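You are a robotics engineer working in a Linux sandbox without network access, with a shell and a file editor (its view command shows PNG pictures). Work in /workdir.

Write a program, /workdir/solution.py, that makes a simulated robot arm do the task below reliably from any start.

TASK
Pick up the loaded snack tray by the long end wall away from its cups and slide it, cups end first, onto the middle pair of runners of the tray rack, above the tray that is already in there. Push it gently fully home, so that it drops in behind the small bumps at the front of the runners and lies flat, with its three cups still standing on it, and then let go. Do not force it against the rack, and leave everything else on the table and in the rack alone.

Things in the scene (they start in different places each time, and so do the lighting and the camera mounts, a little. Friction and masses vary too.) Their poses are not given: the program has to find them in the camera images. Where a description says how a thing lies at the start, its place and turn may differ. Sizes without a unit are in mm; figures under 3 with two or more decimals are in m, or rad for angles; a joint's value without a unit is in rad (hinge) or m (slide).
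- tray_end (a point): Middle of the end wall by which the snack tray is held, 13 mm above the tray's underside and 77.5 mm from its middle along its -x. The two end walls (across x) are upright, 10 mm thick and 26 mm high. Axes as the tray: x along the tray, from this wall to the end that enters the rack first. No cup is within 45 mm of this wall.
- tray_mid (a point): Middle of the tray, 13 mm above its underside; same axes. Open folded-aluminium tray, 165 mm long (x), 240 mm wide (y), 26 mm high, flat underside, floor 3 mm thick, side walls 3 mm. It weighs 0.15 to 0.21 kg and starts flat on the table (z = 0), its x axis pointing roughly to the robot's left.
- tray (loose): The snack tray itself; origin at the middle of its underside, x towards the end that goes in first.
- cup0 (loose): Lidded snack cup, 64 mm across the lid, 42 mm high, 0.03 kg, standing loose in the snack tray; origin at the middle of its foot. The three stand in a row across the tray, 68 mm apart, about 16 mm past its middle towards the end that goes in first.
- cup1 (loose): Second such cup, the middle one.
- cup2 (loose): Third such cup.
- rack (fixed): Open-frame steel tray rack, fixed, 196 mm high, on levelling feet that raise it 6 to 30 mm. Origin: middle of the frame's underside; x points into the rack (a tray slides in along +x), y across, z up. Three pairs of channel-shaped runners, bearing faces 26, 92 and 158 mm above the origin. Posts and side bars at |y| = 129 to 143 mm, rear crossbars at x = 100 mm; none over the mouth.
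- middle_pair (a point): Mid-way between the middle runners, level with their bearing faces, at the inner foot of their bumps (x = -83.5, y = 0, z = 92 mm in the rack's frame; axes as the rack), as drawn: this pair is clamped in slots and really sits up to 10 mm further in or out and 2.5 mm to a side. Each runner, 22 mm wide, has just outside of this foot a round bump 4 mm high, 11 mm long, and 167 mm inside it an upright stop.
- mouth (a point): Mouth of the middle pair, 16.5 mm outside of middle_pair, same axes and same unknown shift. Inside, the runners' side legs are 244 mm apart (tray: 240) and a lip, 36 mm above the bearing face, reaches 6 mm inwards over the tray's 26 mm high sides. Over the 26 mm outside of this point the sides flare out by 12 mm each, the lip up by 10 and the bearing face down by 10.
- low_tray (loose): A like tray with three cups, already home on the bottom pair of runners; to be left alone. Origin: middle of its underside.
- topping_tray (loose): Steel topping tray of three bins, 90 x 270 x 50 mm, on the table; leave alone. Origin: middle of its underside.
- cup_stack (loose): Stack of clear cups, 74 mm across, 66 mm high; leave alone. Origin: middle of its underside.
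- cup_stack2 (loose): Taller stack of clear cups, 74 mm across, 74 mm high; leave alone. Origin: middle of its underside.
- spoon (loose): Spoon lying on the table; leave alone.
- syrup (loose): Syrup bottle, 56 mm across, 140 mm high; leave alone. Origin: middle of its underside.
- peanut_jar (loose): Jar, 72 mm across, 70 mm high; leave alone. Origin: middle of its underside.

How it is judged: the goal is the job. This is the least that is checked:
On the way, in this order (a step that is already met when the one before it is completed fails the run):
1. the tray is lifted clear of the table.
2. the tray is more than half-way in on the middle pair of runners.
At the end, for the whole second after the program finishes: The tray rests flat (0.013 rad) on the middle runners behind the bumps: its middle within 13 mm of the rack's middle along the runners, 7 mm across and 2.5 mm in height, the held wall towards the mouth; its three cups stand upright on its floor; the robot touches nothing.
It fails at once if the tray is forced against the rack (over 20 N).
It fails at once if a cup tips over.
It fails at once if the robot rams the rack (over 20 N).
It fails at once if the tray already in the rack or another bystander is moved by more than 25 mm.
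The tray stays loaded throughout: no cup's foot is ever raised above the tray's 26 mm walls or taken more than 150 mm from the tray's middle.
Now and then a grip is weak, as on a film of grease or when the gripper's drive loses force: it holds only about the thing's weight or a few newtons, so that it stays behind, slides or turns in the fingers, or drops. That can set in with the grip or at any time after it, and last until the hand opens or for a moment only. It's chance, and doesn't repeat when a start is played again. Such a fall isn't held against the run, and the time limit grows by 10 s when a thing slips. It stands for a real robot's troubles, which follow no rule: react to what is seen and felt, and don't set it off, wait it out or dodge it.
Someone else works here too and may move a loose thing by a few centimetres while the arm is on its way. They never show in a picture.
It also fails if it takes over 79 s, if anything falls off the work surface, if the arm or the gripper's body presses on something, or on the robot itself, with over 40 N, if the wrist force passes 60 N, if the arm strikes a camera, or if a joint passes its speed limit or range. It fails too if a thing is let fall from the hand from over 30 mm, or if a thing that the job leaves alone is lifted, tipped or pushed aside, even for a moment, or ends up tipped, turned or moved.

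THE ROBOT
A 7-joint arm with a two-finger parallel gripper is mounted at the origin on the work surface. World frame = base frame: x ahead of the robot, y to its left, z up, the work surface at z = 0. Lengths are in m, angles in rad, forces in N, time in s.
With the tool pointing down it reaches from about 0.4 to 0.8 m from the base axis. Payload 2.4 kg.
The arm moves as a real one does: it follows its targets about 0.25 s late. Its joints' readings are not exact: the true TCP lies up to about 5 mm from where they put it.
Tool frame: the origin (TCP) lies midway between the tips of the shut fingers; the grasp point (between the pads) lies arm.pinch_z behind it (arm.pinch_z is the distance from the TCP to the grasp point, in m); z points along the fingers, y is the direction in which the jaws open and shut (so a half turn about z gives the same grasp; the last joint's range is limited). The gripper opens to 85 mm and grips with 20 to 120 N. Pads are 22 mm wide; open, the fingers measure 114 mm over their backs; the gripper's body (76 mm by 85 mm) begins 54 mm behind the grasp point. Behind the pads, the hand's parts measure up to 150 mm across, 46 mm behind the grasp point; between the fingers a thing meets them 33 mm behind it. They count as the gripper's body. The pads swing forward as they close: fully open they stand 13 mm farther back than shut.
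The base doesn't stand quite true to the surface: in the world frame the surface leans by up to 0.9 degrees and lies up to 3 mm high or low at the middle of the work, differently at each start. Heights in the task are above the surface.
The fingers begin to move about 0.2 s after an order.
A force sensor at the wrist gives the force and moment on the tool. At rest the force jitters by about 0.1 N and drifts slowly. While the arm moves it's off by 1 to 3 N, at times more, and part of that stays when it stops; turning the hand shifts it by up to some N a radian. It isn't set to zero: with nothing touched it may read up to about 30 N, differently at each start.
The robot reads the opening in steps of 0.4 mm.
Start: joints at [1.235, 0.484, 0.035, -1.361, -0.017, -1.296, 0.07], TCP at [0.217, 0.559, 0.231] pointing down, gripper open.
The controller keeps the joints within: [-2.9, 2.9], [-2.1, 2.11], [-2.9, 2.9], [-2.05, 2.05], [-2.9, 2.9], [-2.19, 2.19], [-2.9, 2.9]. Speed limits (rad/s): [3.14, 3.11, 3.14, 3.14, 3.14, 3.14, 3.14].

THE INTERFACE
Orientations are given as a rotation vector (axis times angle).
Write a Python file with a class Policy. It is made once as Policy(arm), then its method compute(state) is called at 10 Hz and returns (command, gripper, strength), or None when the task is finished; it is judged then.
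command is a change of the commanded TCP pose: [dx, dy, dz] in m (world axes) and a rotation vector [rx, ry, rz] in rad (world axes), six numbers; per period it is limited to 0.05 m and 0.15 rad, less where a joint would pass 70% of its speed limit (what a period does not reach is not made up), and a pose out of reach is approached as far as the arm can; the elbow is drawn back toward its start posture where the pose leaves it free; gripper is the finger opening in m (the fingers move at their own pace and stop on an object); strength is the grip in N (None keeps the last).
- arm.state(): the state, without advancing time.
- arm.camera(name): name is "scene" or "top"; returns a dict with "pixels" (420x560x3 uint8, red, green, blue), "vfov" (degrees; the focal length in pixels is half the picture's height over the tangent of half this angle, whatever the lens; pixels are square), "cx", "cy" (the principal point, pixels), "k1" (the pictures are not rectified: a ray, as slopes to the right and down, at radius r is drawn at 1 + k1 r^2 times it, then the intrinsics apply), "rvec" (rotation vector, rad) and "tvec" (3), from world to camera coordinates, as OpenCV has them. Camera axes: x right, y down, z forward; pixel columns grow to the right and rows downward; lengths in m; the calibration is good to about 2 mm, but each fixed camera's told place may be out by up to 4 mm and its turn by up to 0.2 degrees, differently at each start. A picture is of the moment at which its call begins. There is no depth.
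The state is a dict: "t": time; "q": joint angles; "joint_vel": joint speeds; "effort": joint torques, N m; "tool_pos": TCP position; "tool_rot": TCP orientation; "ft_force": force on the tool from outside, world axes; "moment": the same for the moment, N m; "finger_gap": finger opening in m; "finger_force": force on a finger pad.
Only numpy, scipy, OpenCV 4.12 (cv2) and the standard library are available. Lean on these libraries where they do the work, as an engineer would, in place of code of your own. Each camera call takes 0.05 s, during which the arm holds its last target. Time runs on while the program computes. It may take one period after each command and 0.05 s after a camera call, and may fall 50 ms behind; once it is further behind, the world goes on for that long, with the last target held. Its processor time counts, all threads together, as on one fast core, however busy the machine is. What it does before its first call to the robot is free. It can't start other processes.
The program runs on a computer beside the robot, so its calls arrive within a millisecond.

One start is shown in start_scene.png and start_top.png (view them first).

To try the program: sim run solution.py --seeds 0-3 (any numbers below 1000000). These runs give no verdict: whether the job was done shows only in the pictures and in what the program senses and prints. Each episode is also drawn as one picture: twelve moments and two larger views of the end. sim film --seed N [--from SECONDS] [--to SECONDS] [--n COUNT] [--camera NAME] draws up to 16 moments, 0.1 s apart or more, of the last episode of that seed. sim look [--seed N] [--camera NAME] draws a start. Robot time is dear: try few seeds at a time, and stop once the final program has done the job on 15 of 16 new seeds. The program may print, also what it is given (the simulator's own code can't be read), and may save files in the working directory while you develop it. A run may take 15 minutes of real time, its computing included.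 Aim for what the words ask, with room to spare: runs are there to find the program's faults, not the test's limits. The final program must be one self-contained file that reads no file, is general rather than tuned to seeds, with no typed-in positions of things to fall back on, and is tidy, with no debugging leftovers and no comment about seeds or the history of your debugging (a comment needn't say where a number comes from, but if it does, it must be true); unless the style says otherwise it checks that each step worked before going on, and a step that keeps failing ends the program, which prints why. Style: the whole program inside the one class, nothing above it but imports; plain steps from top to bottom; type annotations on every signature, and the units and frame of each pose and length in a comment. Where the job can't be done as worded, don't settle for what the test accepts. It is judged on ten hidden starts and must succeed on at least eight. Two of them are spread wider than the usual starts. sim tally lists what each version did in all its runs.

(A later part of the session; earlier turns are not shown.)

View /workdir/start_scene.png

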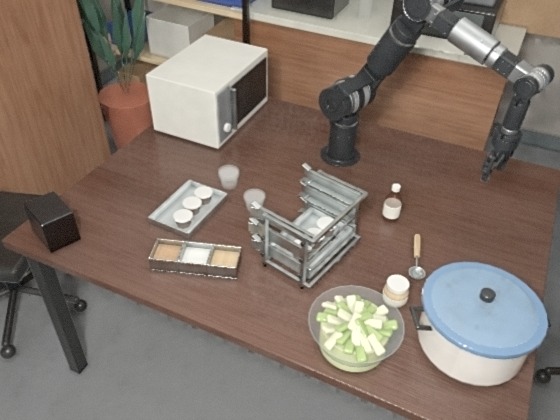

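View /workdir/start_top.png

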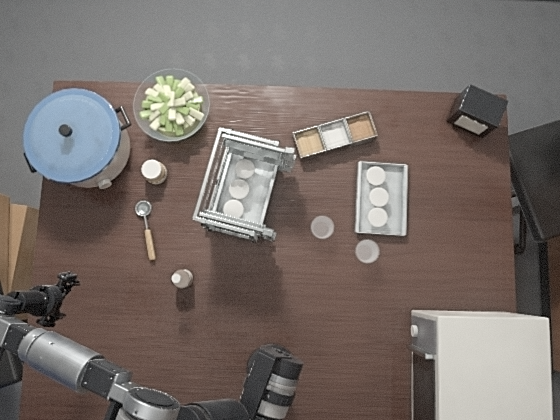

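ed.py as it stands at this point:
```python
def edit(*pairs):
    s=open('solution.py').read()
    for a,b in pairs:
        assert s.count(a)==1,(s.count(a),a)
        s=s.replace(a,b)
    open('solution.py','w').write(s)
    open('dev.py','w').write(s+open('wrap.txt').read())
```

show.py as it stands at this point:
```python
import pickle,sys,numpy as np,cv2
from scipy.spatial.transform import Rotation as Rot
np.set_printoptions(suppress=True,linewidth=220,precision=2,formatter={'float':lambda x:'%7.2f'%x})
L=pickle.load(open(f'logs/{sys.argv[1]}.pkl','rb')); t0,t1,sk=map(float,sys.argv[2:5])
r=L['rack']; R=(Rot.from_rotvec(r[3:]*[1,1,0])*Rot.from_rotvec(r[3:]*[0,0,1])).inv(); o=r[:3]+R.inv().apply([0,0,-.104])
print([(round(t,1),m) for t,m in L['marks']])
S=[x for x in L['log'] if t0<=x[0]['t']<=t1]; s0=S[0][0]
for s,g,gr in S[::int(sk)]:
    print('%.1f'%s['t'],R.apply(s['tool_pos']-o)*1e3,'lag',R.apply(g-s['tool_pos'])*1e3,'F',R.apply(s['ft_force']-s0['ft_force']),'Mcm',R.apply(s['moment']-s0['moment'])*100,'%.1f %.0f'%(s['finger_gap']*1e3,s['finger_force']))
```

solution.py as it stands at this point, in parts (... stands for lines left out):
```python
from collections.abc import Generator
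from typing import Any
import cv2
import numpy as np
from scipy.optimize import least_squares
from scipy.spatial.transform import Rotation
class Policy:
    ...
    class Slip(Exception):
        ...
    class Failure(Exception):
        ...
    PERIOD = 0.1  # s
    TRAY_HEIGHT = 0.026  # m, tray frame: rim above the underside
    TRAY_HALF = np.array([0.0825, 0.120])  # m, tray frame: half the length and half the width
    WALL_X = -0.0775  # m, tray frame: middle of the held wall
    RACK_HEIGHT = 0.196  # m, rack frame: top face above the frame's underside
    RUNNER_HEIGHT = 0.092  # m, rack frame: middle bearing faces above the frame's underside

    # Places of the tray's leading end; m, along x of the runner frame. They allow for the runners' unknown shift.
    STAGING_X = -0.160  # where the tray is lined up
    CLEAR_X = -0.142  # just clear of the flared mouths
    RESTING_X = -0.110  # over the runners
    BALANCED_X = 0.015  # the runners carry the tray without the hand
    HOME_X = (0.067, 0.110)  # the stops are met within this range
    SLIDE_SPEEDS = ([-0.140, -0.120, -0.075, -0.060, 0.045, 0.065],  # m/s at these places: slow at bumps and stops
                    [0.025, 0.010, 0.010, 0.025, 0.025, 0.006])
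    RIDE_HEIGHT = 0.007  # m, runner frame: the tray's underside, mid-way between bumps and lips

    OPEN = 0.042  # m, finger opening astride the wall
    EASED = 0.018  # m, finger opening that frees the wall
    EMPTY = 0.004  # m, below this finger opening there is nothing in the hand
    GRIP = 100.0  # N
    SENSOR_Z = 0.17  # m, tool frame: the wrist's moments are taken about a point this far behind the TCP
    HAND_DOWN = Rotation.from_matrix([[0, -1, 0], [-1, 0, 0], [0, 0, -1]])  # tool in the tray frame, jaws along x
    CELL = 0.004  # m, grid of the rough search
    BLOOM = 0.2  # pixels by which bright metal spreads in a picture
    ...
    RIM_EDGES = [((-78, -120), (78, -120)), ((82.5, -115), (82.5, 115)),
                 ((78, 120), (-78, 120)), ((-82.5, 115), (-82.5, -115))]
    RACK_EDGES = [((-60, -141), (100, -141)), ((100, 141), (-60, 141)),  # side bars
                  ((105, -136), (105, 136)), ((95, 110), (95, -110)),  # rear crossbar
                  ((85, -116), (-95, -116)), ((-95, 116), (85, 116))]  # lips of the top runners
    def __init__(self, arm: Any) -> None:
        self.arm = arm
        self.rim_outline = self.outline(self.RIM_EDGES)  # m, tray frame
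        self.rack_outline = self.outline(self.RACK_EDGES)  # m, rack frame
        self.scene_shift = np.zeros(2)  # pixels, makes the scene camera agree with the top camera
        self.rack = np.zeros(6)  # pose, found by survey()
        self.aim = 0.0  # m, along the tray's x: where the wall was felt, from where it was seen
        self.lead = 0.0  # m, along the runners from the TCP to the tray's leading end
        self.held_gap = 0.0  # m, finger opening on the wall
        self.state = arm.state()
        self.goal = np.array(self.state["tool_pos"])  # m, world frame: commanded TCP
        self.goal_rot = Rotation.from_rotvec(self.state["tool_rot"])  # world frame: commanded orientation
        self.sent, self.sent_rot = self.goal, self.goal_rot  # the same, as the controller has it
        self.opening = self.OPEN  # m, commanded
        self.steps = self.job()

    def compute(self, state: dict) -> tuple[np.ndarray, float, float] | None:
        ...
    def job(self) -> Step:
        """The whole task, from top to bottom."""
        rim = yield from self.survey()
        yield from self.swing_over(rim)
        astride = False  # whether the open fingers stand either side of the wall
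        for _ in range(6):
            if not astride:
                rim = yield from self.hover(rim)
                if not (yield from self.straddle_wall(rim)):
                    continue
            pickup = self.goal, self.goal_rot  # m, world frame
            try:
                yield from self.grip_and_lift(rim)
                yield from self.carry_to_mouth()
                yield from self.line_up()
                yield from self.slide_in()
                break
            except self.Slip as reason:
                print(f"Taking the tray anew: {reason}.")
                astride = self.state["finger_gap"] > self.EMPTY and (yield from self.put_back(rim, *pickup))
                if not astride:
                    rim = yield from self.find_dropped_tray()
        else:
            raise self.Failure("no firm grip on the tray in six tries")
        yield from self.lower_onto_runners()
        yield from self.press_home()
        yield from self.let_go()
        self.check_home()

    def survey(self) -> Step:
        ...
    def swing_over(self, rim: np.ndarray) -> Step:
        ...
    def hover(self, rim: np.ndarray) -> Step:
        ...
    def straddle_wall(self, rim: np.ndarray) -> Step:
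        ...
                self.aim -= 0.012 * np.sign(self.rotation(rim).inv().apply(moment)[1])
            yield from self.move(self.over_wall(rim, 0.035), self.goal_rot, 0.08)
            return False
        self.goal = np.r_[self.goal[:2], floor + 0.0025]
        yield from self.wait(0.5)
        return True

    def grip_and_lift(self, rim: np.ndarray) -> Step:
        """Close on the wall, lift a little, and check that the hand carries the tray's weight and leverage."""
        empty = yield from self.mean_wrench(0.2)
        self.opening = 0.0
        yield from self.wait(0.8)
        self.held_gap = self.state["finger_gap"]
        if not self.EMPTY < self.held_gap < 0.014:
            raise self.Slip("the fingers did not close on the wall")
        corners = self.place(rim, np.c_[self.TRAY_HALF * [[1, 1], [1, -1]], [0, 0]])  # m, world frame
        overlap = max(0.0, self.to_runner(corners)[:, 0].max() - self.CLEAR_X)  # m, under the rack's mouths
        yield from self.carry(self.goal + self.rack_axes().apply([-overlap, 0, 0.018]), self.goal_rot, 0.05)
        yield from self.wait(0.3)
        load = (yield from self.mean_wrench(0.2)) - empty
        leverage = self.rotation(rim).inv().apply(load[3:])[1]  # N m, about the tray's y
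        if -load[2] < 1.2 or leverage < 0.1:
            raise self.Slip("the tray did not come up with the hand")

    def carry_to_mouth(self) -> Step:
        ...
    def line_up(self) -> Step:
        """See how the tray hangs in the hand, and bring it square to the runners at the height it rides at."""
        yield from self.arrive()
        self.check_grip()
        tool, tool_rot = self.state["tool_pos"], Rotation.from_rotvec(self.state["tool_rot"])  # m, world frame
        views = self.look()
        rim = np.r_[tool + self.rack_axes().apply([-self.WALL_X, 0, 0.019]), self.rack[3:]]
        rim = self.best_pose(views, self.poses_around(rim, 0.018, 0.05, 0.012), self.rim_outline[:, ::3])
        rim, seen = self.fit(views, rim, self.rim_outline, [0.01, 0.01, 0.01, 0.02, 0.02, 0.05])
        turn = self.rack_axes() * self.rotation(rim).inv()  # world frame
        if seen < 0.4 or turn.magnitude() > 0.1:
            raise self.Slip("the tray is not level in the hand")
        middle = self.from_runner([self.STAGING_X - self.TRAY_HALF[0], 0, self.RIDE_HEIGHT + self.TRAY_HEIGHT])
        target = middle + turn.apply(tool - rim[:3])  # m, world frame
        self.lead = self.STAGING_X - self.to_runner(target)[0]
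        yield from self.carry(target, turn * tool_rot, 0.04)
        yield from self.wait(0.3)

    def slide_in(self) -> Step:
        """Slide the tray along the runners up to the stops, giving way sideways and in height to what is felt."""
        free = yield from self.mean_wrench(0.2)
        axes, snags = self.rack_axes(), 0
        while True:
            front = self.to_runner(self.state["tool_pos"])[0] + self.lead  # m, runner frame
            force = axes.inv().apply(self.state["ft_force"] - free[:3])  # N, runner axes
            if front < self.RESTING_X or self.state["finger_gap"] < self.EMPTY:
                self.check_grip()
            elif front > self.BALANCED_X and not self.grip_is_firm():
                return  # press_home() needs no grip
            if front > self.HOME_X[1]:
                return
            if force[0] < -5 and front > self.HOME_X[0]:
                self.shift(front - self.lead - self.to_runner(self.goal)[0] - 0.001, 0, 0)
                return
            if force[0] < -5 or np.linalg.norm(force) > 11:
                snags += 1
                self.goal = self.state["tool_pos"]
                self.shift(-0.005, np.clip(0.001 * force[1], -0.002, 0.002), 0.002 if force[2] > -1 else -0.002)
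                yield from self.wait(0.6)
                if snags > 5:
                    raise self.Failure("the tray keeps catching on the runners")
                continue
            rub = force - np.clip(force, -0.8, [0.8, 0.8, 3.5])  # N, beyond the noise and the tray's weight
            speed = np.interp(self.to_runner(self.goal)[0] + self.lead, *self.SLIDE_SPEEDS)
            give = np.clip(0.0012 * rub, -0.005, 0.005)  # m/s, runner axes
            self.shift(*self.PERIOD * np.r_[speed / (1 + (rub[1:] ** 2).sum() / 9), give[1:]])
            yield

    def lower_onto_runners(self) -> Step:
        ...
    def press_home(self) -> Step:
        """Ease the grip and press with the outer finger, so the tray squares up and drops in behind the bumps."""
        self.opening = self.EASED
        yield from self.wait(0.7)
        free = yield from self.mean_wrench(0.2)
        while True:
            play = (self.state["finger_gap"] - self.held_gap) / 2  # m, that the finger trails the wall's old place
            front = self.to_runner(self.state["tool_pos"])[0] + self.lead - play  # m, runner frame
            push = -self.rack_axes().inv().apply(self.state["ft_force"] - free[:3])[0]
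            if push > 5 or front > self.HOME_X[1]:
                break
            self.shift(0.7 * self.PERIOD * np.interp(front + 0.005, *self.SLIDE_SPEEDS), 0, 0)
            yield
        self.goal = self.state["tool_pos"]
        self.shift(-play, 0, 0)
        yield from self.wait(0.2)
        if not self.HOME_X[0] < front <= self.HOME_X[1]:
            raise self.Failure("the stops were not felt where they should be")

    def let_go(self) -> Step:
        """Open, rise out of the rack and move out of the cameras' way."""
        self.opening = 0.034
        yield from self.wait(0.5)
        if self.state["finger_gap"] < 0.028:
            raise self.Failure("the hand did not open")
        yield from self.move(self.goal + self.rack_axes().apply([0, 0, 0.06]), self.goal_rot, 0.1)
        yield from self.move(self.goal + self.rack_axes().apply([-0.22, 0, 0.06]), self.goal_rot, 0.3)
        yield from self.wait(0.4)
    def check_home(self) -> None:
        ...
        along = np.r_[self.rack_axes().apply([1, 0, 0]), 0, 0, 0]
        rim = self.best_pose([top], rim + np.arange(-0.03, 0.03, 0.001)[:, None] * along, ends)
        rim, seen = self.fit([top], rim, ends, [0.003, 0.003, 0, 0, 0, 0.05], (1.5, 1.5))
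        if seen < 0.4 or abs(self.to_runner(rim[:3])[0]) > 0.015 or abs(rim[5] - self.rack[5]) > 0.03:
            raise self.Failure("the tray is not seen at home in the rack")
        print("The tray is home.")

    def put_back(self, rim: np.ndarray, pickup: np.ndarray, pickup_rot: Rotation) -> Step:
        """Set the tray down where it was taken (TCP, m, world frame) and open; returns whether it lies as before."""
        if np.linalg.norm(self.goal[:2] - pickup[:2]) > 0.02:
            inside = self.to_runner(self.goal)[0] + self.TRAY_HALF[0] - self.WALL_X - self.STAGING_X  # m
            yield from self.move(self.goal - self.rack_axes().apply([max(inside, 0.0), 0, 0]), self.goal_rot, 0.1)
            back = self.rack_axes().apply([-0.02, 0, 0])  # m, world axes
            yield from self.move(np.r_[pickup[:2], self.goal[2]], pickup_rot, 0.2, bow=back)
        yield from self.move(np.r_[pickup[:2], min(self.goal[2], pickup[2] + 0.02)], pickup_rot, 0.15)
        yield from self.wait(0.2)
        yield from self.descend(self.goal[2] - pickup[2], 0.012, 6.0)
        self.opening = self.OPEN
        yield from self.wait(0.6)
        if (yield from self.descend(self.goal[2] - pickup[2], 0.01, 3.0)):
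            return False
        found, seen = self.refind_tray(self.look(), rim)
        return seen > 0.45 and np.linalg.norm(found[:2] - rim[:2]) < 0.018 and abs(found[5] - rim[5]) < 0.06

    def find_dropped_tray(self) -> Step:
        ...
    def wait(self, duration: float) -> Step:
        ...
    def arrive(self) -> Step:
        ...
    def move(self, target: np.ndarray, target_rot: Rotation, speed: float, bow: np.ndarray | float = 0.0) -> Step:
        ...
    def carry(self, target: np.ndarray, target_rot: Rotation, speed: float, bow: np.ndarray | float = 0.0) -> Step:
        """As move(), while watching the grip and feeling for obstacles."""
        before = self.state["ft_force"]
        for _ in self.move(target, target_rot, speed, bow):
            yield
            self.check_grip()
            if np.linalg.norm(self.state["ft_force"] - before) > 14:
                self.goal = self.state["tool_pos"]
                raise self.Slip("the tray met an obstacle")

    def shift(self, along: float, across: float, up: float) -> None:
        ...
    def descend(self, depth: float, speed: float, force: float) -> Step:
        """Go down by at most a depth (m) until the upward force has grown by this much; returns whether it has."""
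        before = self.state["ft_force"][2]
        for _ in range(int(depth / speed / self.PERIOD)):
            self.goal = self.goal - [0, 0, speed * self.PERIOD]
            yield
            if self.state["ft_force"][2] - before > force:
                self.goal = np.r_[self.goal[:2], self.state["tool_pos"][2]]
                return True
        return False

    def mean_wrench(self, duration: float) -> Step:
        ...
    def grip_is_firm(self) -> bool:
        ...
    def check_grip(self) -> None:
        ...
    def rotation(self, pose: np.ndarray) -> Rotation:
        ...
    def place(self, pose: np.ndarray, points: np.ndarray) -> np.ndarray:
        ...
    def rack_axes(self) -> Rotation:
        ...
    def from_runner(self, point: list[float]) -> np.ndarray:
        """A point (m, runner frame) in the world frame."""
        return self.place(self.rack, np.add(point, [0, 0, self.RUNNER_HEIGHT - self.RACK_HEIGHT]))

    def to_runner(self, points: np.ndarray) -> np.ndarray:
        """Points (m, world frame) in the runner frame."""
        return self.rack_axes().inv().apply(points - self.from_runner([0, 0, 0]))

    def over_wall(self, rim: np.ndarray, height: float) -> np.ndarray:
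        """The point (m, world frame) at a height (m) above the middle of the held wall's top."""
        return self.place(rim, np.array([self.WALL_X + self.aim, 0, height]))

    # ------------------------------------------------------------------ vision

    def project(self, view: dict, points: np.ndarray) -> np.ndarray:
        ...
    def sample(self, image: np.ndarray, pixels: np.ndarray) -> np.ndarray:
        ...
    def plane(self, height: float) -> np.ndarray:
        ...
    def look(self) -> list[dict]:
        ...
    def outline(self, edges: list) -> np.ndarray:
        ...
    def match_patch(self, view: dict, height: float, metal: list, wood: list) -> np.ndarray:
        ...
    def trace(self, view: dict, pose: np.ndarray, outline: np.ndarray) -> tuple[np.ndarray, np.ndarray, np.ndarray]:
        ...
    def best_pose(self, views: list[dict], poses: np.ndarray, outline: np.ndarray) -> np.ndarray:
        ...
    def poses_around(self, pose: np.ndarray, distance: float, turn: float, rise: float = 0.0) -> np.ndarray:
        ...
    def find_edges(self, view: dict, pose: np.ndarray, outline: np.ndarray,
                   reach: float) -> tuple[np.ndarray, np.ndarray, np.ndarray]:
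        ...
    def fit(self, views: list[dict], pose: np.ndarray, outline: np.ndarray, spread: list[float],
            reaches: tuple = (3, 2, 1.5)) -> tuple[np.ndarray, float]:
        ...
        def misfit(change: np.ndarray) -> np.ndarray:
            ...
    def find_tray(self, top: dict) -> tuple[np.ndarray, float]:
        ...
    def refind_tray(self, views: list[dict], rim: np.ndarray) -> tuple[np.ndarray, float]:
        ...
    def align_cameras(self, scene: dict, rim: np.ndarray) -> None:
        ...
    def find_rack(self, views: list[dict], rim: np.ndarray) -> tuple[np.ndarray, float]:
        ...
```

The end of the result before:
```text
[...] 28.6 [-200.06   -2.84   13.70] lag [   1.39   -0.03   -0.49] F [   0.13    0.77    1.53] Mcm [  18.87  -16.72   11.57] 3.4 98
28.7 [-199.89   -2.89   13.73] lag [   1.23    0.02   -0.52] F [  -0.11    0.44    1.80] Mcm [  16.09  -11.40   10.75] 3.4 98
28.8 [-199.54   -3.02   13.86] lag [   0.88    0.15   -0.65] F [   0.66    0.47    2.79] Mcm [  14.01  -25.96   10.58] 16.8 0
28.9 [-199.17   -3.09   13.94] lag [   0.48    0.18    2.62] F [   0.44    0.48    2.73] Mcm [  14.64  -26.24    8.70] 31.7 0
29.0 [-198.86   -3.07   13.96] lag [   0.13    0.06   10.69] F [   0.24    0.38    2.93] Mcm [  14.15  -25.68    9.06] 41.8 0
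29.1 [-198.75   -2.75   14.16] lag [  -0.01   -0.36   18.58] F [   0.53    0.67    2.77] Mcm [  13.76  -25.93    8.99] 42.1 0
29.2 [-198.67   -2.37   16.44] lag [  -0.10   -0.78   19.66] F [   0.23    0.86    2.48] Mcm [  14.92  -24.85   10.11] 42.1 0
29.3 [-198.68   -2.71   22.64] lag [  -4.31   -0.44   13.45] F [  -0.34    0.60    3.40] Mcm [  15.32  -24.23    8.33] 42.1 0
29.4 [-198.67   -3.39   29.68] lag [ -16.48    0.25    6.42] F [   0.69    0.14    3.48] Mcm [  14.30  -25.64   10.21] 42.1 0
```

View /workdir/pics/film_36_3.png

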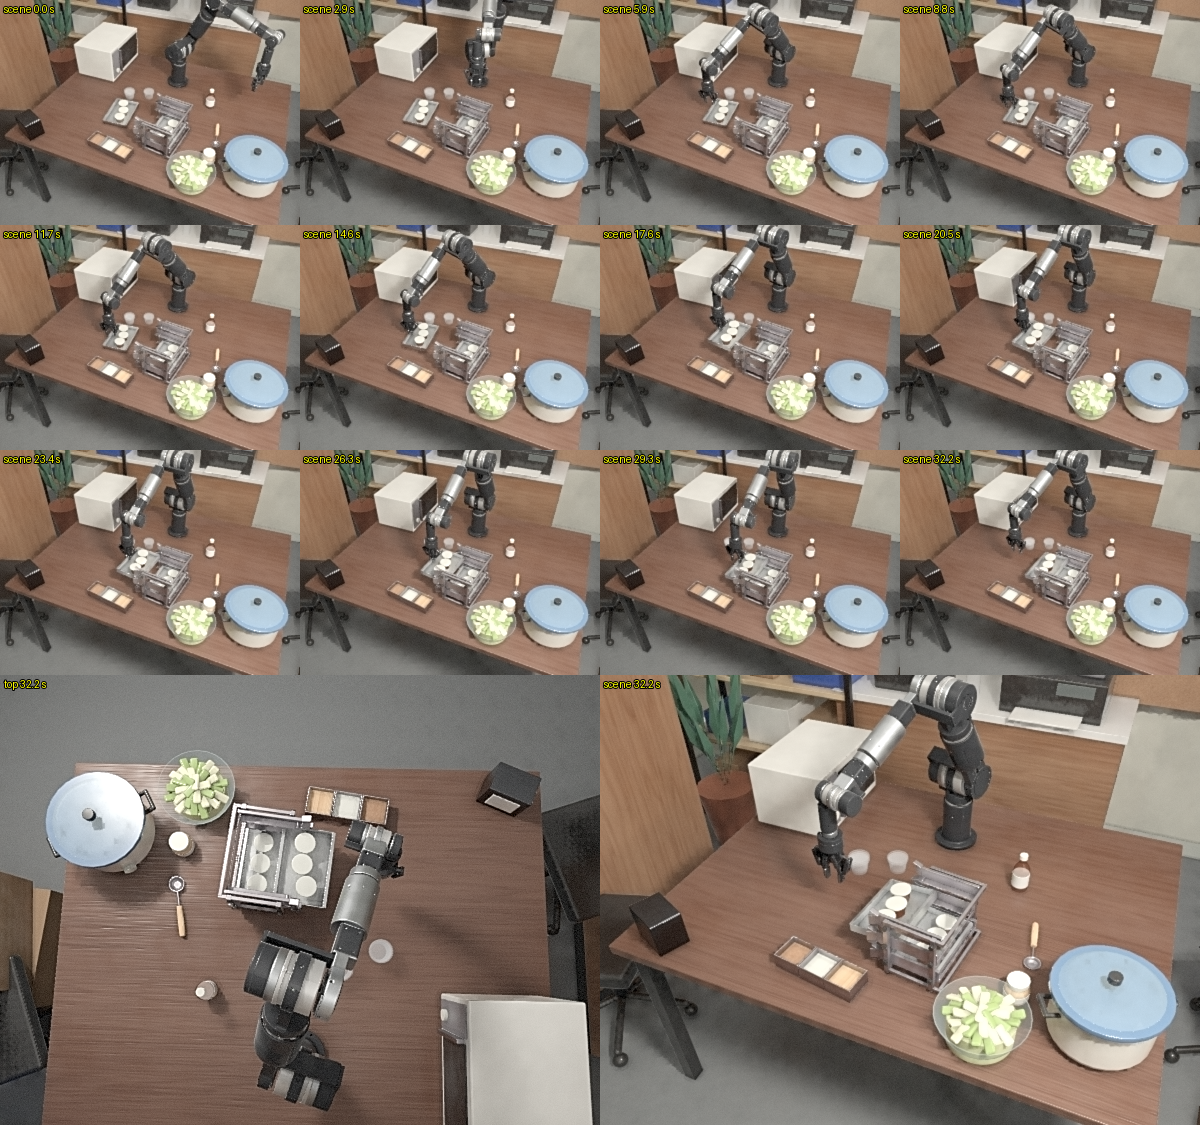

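```bash
cd /workdir; python3 - <<'E'
from ed import edit
s=open('solution.py').read()
def between(a,b): return s[s.index(a):s.index(b)]
edit((between('    def grip_and_lift','        corners = self.place'),
'''    def close_on_wall(self) -> Step:
        """Close the fingers and check that they have the wall between them."""
        self.opening = 0.0
        yield from self.wait(0.8)
        self.held_gap = self.state["finger_gap"]
        if not self.EMPTY < self.held_gap < 0.014:
            raise self.Slip("the fingers did not close on the wall")

    def grip_and_lift(self, rim: np.ndarray) -> Step:
        """Grip, lift a little, and check that the hand carries the tray's weight and leverage."""
        self.unloaded = yield from self.mean_wrench(0.2)
        yield from self.close_on_wall()
'''),
('(yield from self.mean_wrench(0.2)) - empty','(yield from self.mean_wrench(0.2)) - self.unloaded'),
('''        before = self.state["ft_force"]
        for _ in self.move''','''        for _ in self.move'''),
('''            if np.linalg.norm(self.state["ft_force"] - before) > 14:
''','''            force = self.state["ft_force"] - self.unloaded[:3]  # N, world axes
            if np.hypot(force[0], force[1]) > 12 or force[2] < -14:
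'''),
('''        self.lead = 0.0  # m, along the runners from the TCP to the tray's leading end
''','''        self.hold = np.zeros(3)  # m, tray frame: from the middle of the rim to the TCP
        self.unloaded = np.zeros(6)  # N and N m, world axes: the wrist's reading with an empty hand
'''),
('''        self.lead = self.STAGING_X - self.to_runner(target)[0]
        yield from self.carry(target, turn''','''        yield from self.carry(middle + self.rack_axes().apply(self.hold), turn'''),
('''        target = middle + turn.apply(tool - rim[:3])  # m, world frame
''','''        self.hold = self.rotation(rim).inv().apply(tool - rim[:3])
'''),
(between('        axes, snags =','            rub = force'),
'''        snags = 0
        while True:
            front = self.tray_front(self.state["tool_pos"])  # m, runner frame
            force = self.rack_axes().inv().apply(self.state["ft_force"] - free[:3])  # N, runner axes
            blocked, firm = force[0] < -5 or np.linalg.norm(force) > 11, self.grip_is_firm()
            if front < self.RESTING_X:
                self.check_grip()
            if (blocked and front > self.HOME_X[0]) or front > self.HOME_X[1] or (front > self.BALANCED_X and not firm):
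                self.shift(front - self.tray_front(self.goal) - 0.001, 0, 0)
                return  # at the stops, or far enough in for press_home(), which needs no grip
            sagging = self.HANGING_X < front < self.BALANCED_X and (blocked or not firm)
            lost = self.state["finger_gap"] < self.EMPTY
            if blocked or sagging or lost:
                snags += 1
                if snags > 6:
                    raise self.Failure("the tray keeps catching on the runners")
                self.shift(front - self.tray_front(self.goal) - 0.002, 0, 0)
                if sagging or lost:
                    yield from self.retake_in_rack()
                else:  # back off, and try again away from what was felt
                    self.shift(-0.003, np.clip(0.001 * force[1], -0.002, 0.002), 0.002 if force[2] > -1 else -0.002)
                yield from self.wait(0.6)
                continue
'''),
('np.interp(self.to_runner(self.goal)[0] + self.lead, *','np.interp(self.tray_front(self.goal), *'),
('self.to_runner(self.state["tool_pos"])[0] + self.lead - play','self.tray_front(self.state["tool_pos"]) - play'),
('''    BALANCED_X''','''    HANGING_X = -0.050  # the lips hold the tray, if let go, with its other end hanging down
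    BALANCED_X'''),
('''astride = self.state["finger_gap"] > self.EMPTY and (yield from self.put_back(rim, *pickup))''',
'''in_hand = self.opening == 0 and self.state["finger_gap"] > self.EMPTY
                astride = in_hand and (yield from self.put_back(rim, *pickup))'''),
('''    def put_back(''','''    # ------------------------------------------------------------------ after a slip

    def retake_in_rack(self) -> Step:
        """Open, see how the tray hangs in the rack's mouth, grip it anew and raise it level again."""
        print("Taking the tray anew in the rack.")
        level, level_rot = self.goal, self.goal_rot  # m, world frame
        self.opening = self.OPEN
        yield from self.wait(0.7)
        views, axes = self.look(), self.rack_axes()
        along, pitch = np.mgrid[-0.03:0.015:0.002, -0.36:0.01:0.015].reshape(2, -1, 1)
        bump = self.from_runner([-0.089, self.to_runner(level)[1], 0.004])  # m, world frame: the tray tips about it
        tilts = pitch * axes.apply([0, 1, 0])  # rad, world axes
        middles = level + axes.apply(along * [1, 0, 0] - self.hold - [0, 0, 0.003]) - bump  # m, from the bump
        poses = np.c_[bump + Rotation.from_rotvec(tilts).apply(middles), tilts + self.rack[3:]]
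        rim = self.best_pose(views, poses, self.rim_outline[:, ::2])
        rim, seen = self.fit(views, rim, self.rim_outline, [0.003, 0.003, 0.003, 0.01, 0.01, 0.01], (2, 1.5))
        if seen < 0.35:
            raise self.Slip("the tray fell out of the rack")
        turn = self.rotation(rim) * axes.inv()  # world frame
        yield from self.move(self.place(rim, self.hold + [0, 0, 0.002]), turn * level_rot, 0.03)
        yield from self.wait(0.4)
        yield from self.close_on_wall()
        slid = self.to_runner(bump + turn.inv().apply(self.goal - bump))[0] - self.to_runner(level)[0]  # m
        yield from self.move(level + axes.apply([slid, 0, 0]), level_rot, 0.02)

    def put_back('''),
('''    def over_wall''','''    def tray_front(self, tool: np.ndarray) -> float:
        """Place (m, along x of the runner frame) of the held tray's leading end with the TCP here (m, world frame)."""
        return self.to_runner(tool)[0] - self.hold[0] + self.TRAY_HALF[0]

    def over_wall'''),
)
E
sed -i "s/(s.to_runner(st\['tool_pos'\])\[0\]+s.lead)/s.tray_front(st['tool_pos'])/" wrap.txt; cat solution.py wrap.txt > dev.py
cat > inj.txt <<'E'

_B2=Policy
class Policy(_B2):
    done=False; on=False
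    def compute(s,st):
        r=super().compute(st)
        if r is None or s.cur is None: return r
        at={'19602':-.025,'05724':-.06}.get(s.tag,9)
        if not s.done and s.cur=='slide_in' and s.tray_front(st['tool_pos'])>at: s.done=s.on=True; s.t0=st['t']; print('inject',st['t'])
        if s.on and r[1]>0: s.on=False
        if s.on and st['t']-s.t0<.55: return r[0],0.016,20.
        return r
E
cat dev.py inj.txt > devi.py; sim run devi.py --seeds 2-3 | grep -v -E "printed|let_go";  python3 show.py 05724 26.7 35 2;python3 show.py 19602 29.5 37 2
```

```text
seed 2: ran (52.59 s, 0.29 s of it while the program computed)
  peaks (forces smoothed over 0.04 s; joint_speed as a share of its limit): {'wrist_N': 11.76, 'joint_speed': 0.26}
    tag 19602
       fit t6.6 [-417.7  112.1 -110.6] [0.4  0.82 6.53] 0.82 tcp-> [ 76.5   8.6 -36. ]
    13.2 straddle_wall tcp [-495.   103.5 -109.5] front -412.5 F [-0.5 -0.3 -0.6] [ 2.   1.8 11.2]
    Taking the tray anew: the grip gave way.
       fit t15.2 [-413.5  112.8 -110.7] [0.4  0.81 6.82] 0.77 tcp-> [81.7  9.5 22.8]
    15.2 put_back tcp [-495.1  103.2 -107.5] front -412.6 F [-0.6 -0.5 -2.5] [0.  0.1 0. ]
       fit t21.7 [-239.2    1.8   12.4] [-0.2   0.1   0.29] 0.74 tcp-> [81.1  1.7 23.7]
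    inject 31.9917
    Taking the tray anew in the rack.
       fit t33.0 [-102.3    0.7    3.2] [-0.01 -2.72  0.61] 0.57 tcp-> [79.8  2.  19.3]
    43.5 slide_in tcp [-82.5  -1.5  11.3] front 81.1 F [-6.  -1.6 -0.7] [2.1 0.3 7.7]
    45.2 lower_onto_runners tcp [-83.4  -2.1   7. ] front 80.2 F [ 0.  -0.4 -1. ] [8.1 0.4 3.3]
    48.1 press_home tcp [-78.4  -1.8   8.8] front 85.2 F [-7.6 -2.  -5.8] [0. 0. 0.]
       fit t51.2 [-5.2 -0.1 -0. ] [ 0.   -0.   -0.01] 1.0 tcp-> [ 296.8    1.8 -103.2]
    The tray is home.
seed 3: ran (52.52 s, 0.32 s of it while the program computed)
  peaks (forces smoothed over 0.04 s; joint_speed as a share of its limit): {'wrist_N': 13.93, 'joint_speed': 0.24}
    tag 05724
       fit t6.2 [-354.6   52.2 -104. ] [ 0.66 -0.34 12.03] 0.81 tcp-> [ 76.1  16.5 -34.5]
    12.7 straddle_wall tcp [-430.2   36.5 -103.6] front -347.7 F [-0.6 -0.4 -0.7] [ 1.7  2.1 12.7]
    Taking the tray anew: the grip gave way.
       fit t14.7 [-353.8   52.  -104. ] [ 0.66 -0.34 12.07] 0.76 tcp-> [76.5 15.8 23.6]
    14.7 put_back tcp [-430.3   36.2 -101.6] front -347.8 F [-0.5 -0.8 -2.7] [0. 0. 0.]
       fit t20.2 [-244.1    0.    11.5] [-0.6  -0.18 -0.05] 0.74 tcp-> [76.9 -0.3 22.8]
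    inject 28.9167
    Taking the tray anew in the rack.
       fit t30.1 [-141.4   -2.2   -4. ] [ 0.48 -9.37  0.08] 0.5 tcp-> [67.6 -2.3 10.8]
    43.5 slide_in tcp [-81.5  -3.6  11.1] front 77.9 F [-6.7 -5.6 -0.6] [0.4 0.7 5.8]
    45.2 lower_onto_runners tcp [-82.2  -3.8   6.7] front 77.2 F [ 0.  -0.1 -0.8] [8.2 0.8 6. ]
    48.0 press_home tcp [-77.8  -3.8   8.5] front 81.7 F [-7.5 -1.3 -6.3] [0.3 0.  0. ]
       fit t51.1 [-7.9 -0.1 -0. ] [ 0.   -0.    0.06] 0.98 tcp-> [ 294.1    3.4 -102.9]
    The tray is home.
seed 2 drawn, picture: /workdir/pics/film_38_2.png
seed 3 drawn, picture: /workdir/pics/film_38_3.png
2 run
[(0.0, 'swing_over'), (4.3, 'hover'), (6.2, 'straddle_wall'), (12.7, 'grip_and_lift'), (13.8, 'put_back'), (14.7, 'grip_and_lift'), (17.2, 'carry_to_mouth'), (19.6, 'line_up'), (21.0, 'slide_in'), (43.5, 'lower_onto_runners'), (45.2, 'press_home'), (48.0, 'let_go'), (51.1, None)]
26.7 [-246.67   -0.09   11.06] lag [   3.22    0.04   -0.62] F [   0.00    0.00    0.00] Mcm [   0.00    0.00    0.00] 7.8 98
26.9 [-244.67   -0.11   11.06] lag [   3.22    0.06   -0.63] F [  -0.17   -0.04   -0.00] Mcm [   0.23   -0.49    0.54] 7.8 98
27.1 [-242.75   -0.14   11.09] lag [   3.31    0.09   -0.65] F [  -0.05   -0.02    0.18] Mcm [  -0.67   -0.85    1.09] 7.8 98
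27.3 [-240.74   -0.15   11.08] lag [   3.29    0.10   -0.65] F [  -0.30    0.31   -0.00] Mcm [   0.46    0.19   -0.24] 7.8 98
27.5 [-238.71   -0.16   11.09] lag [   3.26    0.11   -0.65] F [  -0.15    0.42   -0.54] Mcm [  -1.16   -0.61    0.25] 7.8 98
27.7 [-236.70   -0.17   11.09] lag [   3.26    0.12   -0.65] F [  -0.55   -0.10    0.05] Mcm [  -1.88   -0.18    0.90] 7.8 98
27.9 [-234.67   -0.18   11.09] lag [   3.53    0.13   -0.65] F [  -0.45   -0.12   -0.07] Mcm [  -3.27    1.18   -0.03] 7.8 98
28.1 [-232.55   -0.18   11.08] lag [   4.21    0.13   -0.65] F [  -0.62    0.11    0.01] Mcm [  -4.02    1.38   -1.00] 7.8 98
28.3 [-230.08   -0.19   11.09] lag [   5.11    0.12   -0.65] F [  -0.21   -0.40   -0.18] Mcm [  -6.41    0.93   -1.97] 7.8 98
28.5 [-227.12   -0.17   11.08] lag [   6.25    0.09   -0.65] F [   0.12   -0.34    0.14] Mcm [  -5.49    0.66   -1.25] 7.8 98
28.7 [-223.58   -0.16   11.10] lag [   7.55    0.05   -0.66] F [   0.20   -0.17   -0.15] Mcm [  -7.53   -0.49   -2.93] 7.8 98
28.9 [-219.34   -0.13   11.08] lag [   8.31    0.03   -0.65] F [  -0.19   -0.13   -0.38] Mcm [  -5.98    1.04   -1.24] 7.8 98
29.1 [-214.64   -0.11   11.11] lag [   8.57   -0.05   -0.67] F [  -0.12   -0.18    0.05] Mcm [  -6.56   -0.19   -2.89] 7.8 98
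29.3 [-209.91   -0.37   11.54] lag [   8.84    0.21   -1.10] F [   0.04    1.05    3.30] Mcm [   9.22  -24.11    6.11] 16.0 0
29.5 [-204.58   -0.14   11.21] lag [  -4.74   -0.01   -0.77] F [   0.04    0.46    2.87] Mcm [   7.98  -26.48    5.96] 16.0 0
29.7 [-205.36   -0.10   11.18] lag [  -3.97   -0.05   -0.75] F [   0.20    0.35    3.20] Mcm [   8.75  -23.49    6.84] 29.5 0
29.9 [-207.66   -0.05   11.17] lag [  -1.67   -0.11   -0.73] F [   0.22    0.27    3.41] Mcm [   9.00  -24.36    6.93] 42.1 0
30.1 [-209.04    0.10   11.26] lag [  -0.37   -0.28   -1.18] F [   0.19    0.34    3.49] Mcm [   8.49  -24.02    7.01] 42.1 0
30.4 [-209.27   -0.09   11.15] lag [  -0.74   -0.28   -3.82] F [   0.11    0.37    3.17] Mcm [   8.26  -24.56    6.41] 42.1 0
30.6 [-210.85   -0.08    9.86] lag [  -0.20   -0.63   -7.29] F [  -0.13    0.72    3.00] Mcm [   9.69  -23.04    5.95] 42.1 0
30.8 [-210.63   -0.45    6.26] lag [  -1.62   -0.65   -9.18] F [   0.53    0.54    3.46] Mcm [   9.43  -22.73    7.02] 42.1 0
31.0 [-211.69   -0.78    1.24] lag [  -1.61   -0.66   -8.93] F [   0.63    0.74    3.26] Mcm [   8.33  -19.76    5.74] 42.1 0
31.2 [-212.91   -1.38   -3.94] lag [  -0.99   -0.26   -6.49] F [   0.38    0.83    3.21] Mcm [   8.02  -15.63    5.16] 42.1 0
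31.4 [-213.79   -1.80   -7.93] lag [  -0.19    0.14   -2.86] F [   0.18    0.73    3.01] Mcm [   8.66  -13.97    5.25] 42.1 0
31.6 [-214.03   -1.80   -9.71] lag [   0.05    0.13   -1.08] F [   0.16    0.65    3.14] Mcm [   8.49  -12.91    5.09] 42.1 0
31.8 [-213.78   -1.81   -9.98] lag [  -0.20    0.14   -0.81] F [   0.01    0.66    3.18] Mcm [   7.43  -12.98    6.06] 42.1 0
32.0 [-213.76   -1.77  -10.07] lag [  -0.22    0.10   -0.72] F [   0.13    0.65    3.10] Mcm [   8.70  -13.37    4.83] 42.1 0
32.2 [-213.86   -1.75  -10.11] lag [  -0.12    0.08   -0.68] F [   0.08    0.62    3.07] Mcm [   7.61  -12.81    4.83] 13.8 0
32.4 [-213.93   -1.81  -10.00] lag [  -0.06    0.14   -0.79] F [  -0.03    1.01    4.76] Mcm [  15.84  -30.63    1.86] 7.5 99
32.6 [-213.92   -1.82  -10.00] lag [  -0.07    0.16   -0.61] F [  -0.10    0.97    4.71] Mcm [  14.85  -30.21    0.92] 7.5 99
32.8 [-213.93   -1.81  -10.00] lag [  -0.11    0.25    0.80] F [   0.03    1.07    4.57] Mcm [  15.84  -30.15    1.53] 7.5 99
33.0 [-213.89   -1.81   -9.97] lag [  -0.24    0.44    3.40] F [  -1.42    0.93    5.83] Mcm [   7.68  -22.99    4.59] 7.5 99
33.2 [-213.97   -1.91   -7.89] lag [  -0.29    0.79    4.81] F [  -0.44    1.14    3.05] Mcm [  14.00  -20.82    6.18] 7.5 99
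33.4 [-213.94   -1.72   -4.81] lag [  -0.45    0.88    5.61] F [  -1.06   -0.60    2.79] Mcm [  -1.37  -13.71   -1.90] 7.5 99
33.6 [-214.05   -1.44   -1.17] lag [  -0.47    0.87    5.72] F [  -0.35   -1.40    1.81] Mcm [ -13.30   -8.75  -10.38] 7.5 99
33.8 [-214.21   -1.13    2.60] lag [  -0.41    0.78    5.06] F [   0.03   -2.03    1.54] Mcm [ -24.71   -7.89  -21.67] 7.5 99
34.0 [-214.22   -1.05    6.08] lag [  -0.48    0.84    3.64] F [   0.00   -2.02    1.53] Mcm [ -23.54  -18.63  -25.58] 7.5 99
34.2 [-214.39   -0.83    8.87] lag [  -0.33    0.68    1.57] F [   0.30   -3.03    1.42] Mcm [ -36.28  -18.52  -29.77] 7.5 99
34.4 [-214.55   -0.64   10.52] lag [  -0.17    0.49   -0.08] F [   0.63   -3.32    1.14] Mcm [ -48.25  -19.22  -34.43] 7.5 99
34.6 [-214.68   -0.50   11.00] lag [  -0.04    0.35   -0.56] F [   0.56   -3.89    0.93] Mcm [ -55.98  -20.75  -39.10] 7.5 99
34.8 [-214.78   -0.41   11.09] lag [   0.05    0.26   -0.65] F [   0.51   -4.07    1.12] Mcm [ -61.23  -21.17  -42.85] 7.5 99
[(0.0, 'swing_over'), (4.6, 'hover'), (6.6, 'straddle_wall'), (13.2, 'grip_and_lift'), (14.3, 'put_back'), (15.2, 'grip_and_lift'), (17.7, 'carry_to_mouth'), (21.1, 'line_up'), (22.7, 'slide_in'), (43.5, 'lower_onto_runners'), (45.2, 'press_home'), (48.1, 'let_go'), (51.2, None)]
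29.6 [-238.70   -1.29    9.81] lag [   3.75    0.09   -0.65] F [   0.00    0.00    0.00] Mcm [   0.00    0.00    0.00] 7.8 98
29.8 [-236.55   -1.29    9.79] lag [   4.47    0.09   -0.64] F [   0.02    0.27   -0.36] Mcm [  -0.76    1.20   -4.25] 7.8 98
30.0 [-234.00   -1.27    9.79] lag [   5.39    0.07   -0.64] F [  -0.52    0.30   -0.17] Mcm [   0.12    1.85   -0.07] 7.8 98
30.2 [-230.92   -1.29    9.80] lag [   6.50    0.09   -0.65] F [   0.18    0.02   -0.56] Mcm [  -1.22    0.78    1.29] 7.8 98
30.4 [-227.23   -1.29    9.79] lag [   7.73    0.09   -0.64] F [   0.28    0.03   -0.26] Mcm [  -1.71    1.04   -3.50] 7.8 98
30.6 [-222.77   -1.30    9.81] lag [   8.27    0.11   -0.65] F [   0.07   -0.13   -0.38] Mcm [   0.17    1.14    1.00] 7.8 98
30.8 [-217.86   -1.31    9.82] lag [   8.36    0.11   -0.66] F [   0.25    0.03   -0.55] Mcm [  -0.79    0.86   -2.96] 7.8 98
31.0 [-212.91   -1.30    9.83] lag [   8.41    0.10   -0.67] F [  -0.44    0.08   -0.30] Mcm [   1.12    2.71   -0.74] 7.8 98
31.2 [-207.91   -1.31    9.80] lag [   8.41    0.11   -0.65] F [   0.00    0.15   -0.39] Mcm [  -0.87    0.56   -0.91] 7.8 98
31.4 [-202.92   -1.30    9.81] lag [   8.42    0.10   -0.65] F [   0.27   -0.33   -0.43] Mcm [  -0.28    0.28   -0.05] 7.8 98
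31.6 [-197.93   -1.31    9.81] lag [   8.43    0.11   -0.66] F [  -0.06    0.09   -0.75] Mcm [   0.33    2.21   -3.50] 7.8 98
31.8 [-192.92   -1.30    9.80] lag [   8.43    0.10   -0.65] F [   0.08   -0.31   -0.47] Mcm [  -0.76    0.39    0.98] 7.8 98
32.0 [-187.91   -1.30    9.81] lag [   8.41    0.10   -0.66] F [   0.19    0.13   -0.64] Mcm [   0.39    1.20   -3.08] 7.8 98
32.2 [-182.91   -1.30    9.80] lag [   8.42    0.10   -0.65] F [   0.44   -0.23   -0.58] Mcm [  -0.97    0.78   -2.54] 7.8 98
32.4 [-178.16   -1.60   10.27] lag [  -4.26    0.40   -1.12] F [  -0.27    0.09    2.26] Mcm [   0.08   -9.18   -1.89] 16.0 0
32.6 [-178.77   -1.23   10.23] lag [  -3.64    0.03   -1.08] F [  -0.13    0.53    2.53] Mcm [   0.68  -21.49   -2.49] 29.5 0
32.8 [-181.47   -1.22   10.14] lag [  -0.94    0.02   -0.99] F [   0.25   -0.06    2.41] Mcm [   1.19  -20.78   -1.81] 42.1 0
33.0 [-182.15   -1.33    9.86] lag [  -0.25    0.12   -1.08] F [   0.32    0.09    2.52] Mcm [   1.15  -21.70   -1.28] 42.1 0
33.3 [-182.40   -1.29    9.73] lag [   0.06    0.00   -3.40] F [   0.42    0.13    2.48] Mcm [   1.34  -21.19   -2.10] 42.1 0
33.5 [-183.60   -0.98    8.66] lag [   1.31   -0.39   -4.77] F [   0.34    0.13    2.42] Mcm [   0.97  -19.30   -1.46] 42.1 0
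33.7 [-182.79   -1.26    6.07] lag [   0.50   -0.12   -2.55] F [   0.07    0.22    2.52] Mcm [   0.89  -18.77   -1.38] 42.1 0
33.9 [-182.75   -1.35    4.51] lag [   0.47   -0.03   -1.00] F [   0.00    0.25    2.58] Mcm [   0.93  -18.73   -2.37] 42.1 0
34.1 [-182.35   -1.46    4.26] lag [   0.07    0.08   -0.75] F [   0.10   -0.30    2.39] Mcm [   1.29  -18.75   -1.65] 42.1 0
34.3 [-182.14   -1.50    4.20] lag [  -0.14    0.12   -0.69] F [   0.01   -0.26    2.36] Mcm [   0.90  -19.40   -0.32] 42.1 0
34.5 [-182.03   -1.52    4.15] lag [  -0.26    0.14   -0.64] F [   1.80   -0.40    2.65] Mcm [   0.31  -75.80   -3.97] 13.8 2
34.7 [-182.05   -1.85    4.48] lag [  -0.24    0.47   -0.97] F [  -0.01    0.24    6.22] Mcm [  11.80  -54.20   -7.64] 7.5 99
34.9 [-182.05   -1.88    4.50] lag [  -0.23    0.50   -0.71] F [  -0.10    0.08    6.29] Mcm [   9.04  -52.15  -14.09] 7.5 99
35.1 [-182.15   -1.82    4.51] lag [  -0.10    0.52    1.20] F [   0.66   -0.78    5.94] Mcm [  -6.18  -66.15  -12.23] 7.5 99
35.3 [-182.24   -1.70    4.87] lag [   0.02    0.47    3.22] F [   0.59   -0.17    7.53] Mcm [   1.36  -79.06   -2.64] 7.5 99
35.5 [-182.18   -1.61    6.61] lag [  -0.02    0.41    2.54] F [   0.27   -0.61    6.32] Mcm [  -7.87  -58.15    3.62] 7.5 99
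35.7 [-182.07   -1.33    8.64] lag [  -0.13    0.13    0.51] F [   0.01   -1.24    4.00] Mcm [ -11.86  -36.06    3.54] 7.5 99
35.9 [-182.02   -1.17    9.34] lag [  -0.18   -0.02   -0.19] F [   0.23   -1.12    3.41] Mcm [  -9.70  -31.71    2.44] 7.5 99
36.1 [-182.12   -1.12    9.52] lag [  -0.07   -0.07   -0.37] F [   0.68   -0.59    2.92] Mcm [  -5.18  -33.63    2.03] 7.5 98
36.3 [-182.15   -1.12    9.63] lag [   4.95   -0.10   -0.47] F [   0.57   -0.50    2.75] Mcm [  -3.30  -32.54    0.65] 7.5 98
36.5 [-180.59   -1.13    9.79] lag [   8.39   -0.09   -0.63] F [  -0.58    0.22    3.02] Mcm [   0.69  -13.99   -0.64] 7.5 98
36.7 [-175.97   -1.18    9.86] lag [   8.76   -0.04   -0.69] F [  -0.55    0.20    3.43] Mcm [   1.63  -12.76   -0.59] 7.5 98
36.9 [-171.05   -1.23    9.94] lag [   8.83    0.01   -0.74] F [  -0.96   -0.09    3.50] Mcm [   3.24  -12.76    0.20] 7.5 98
```

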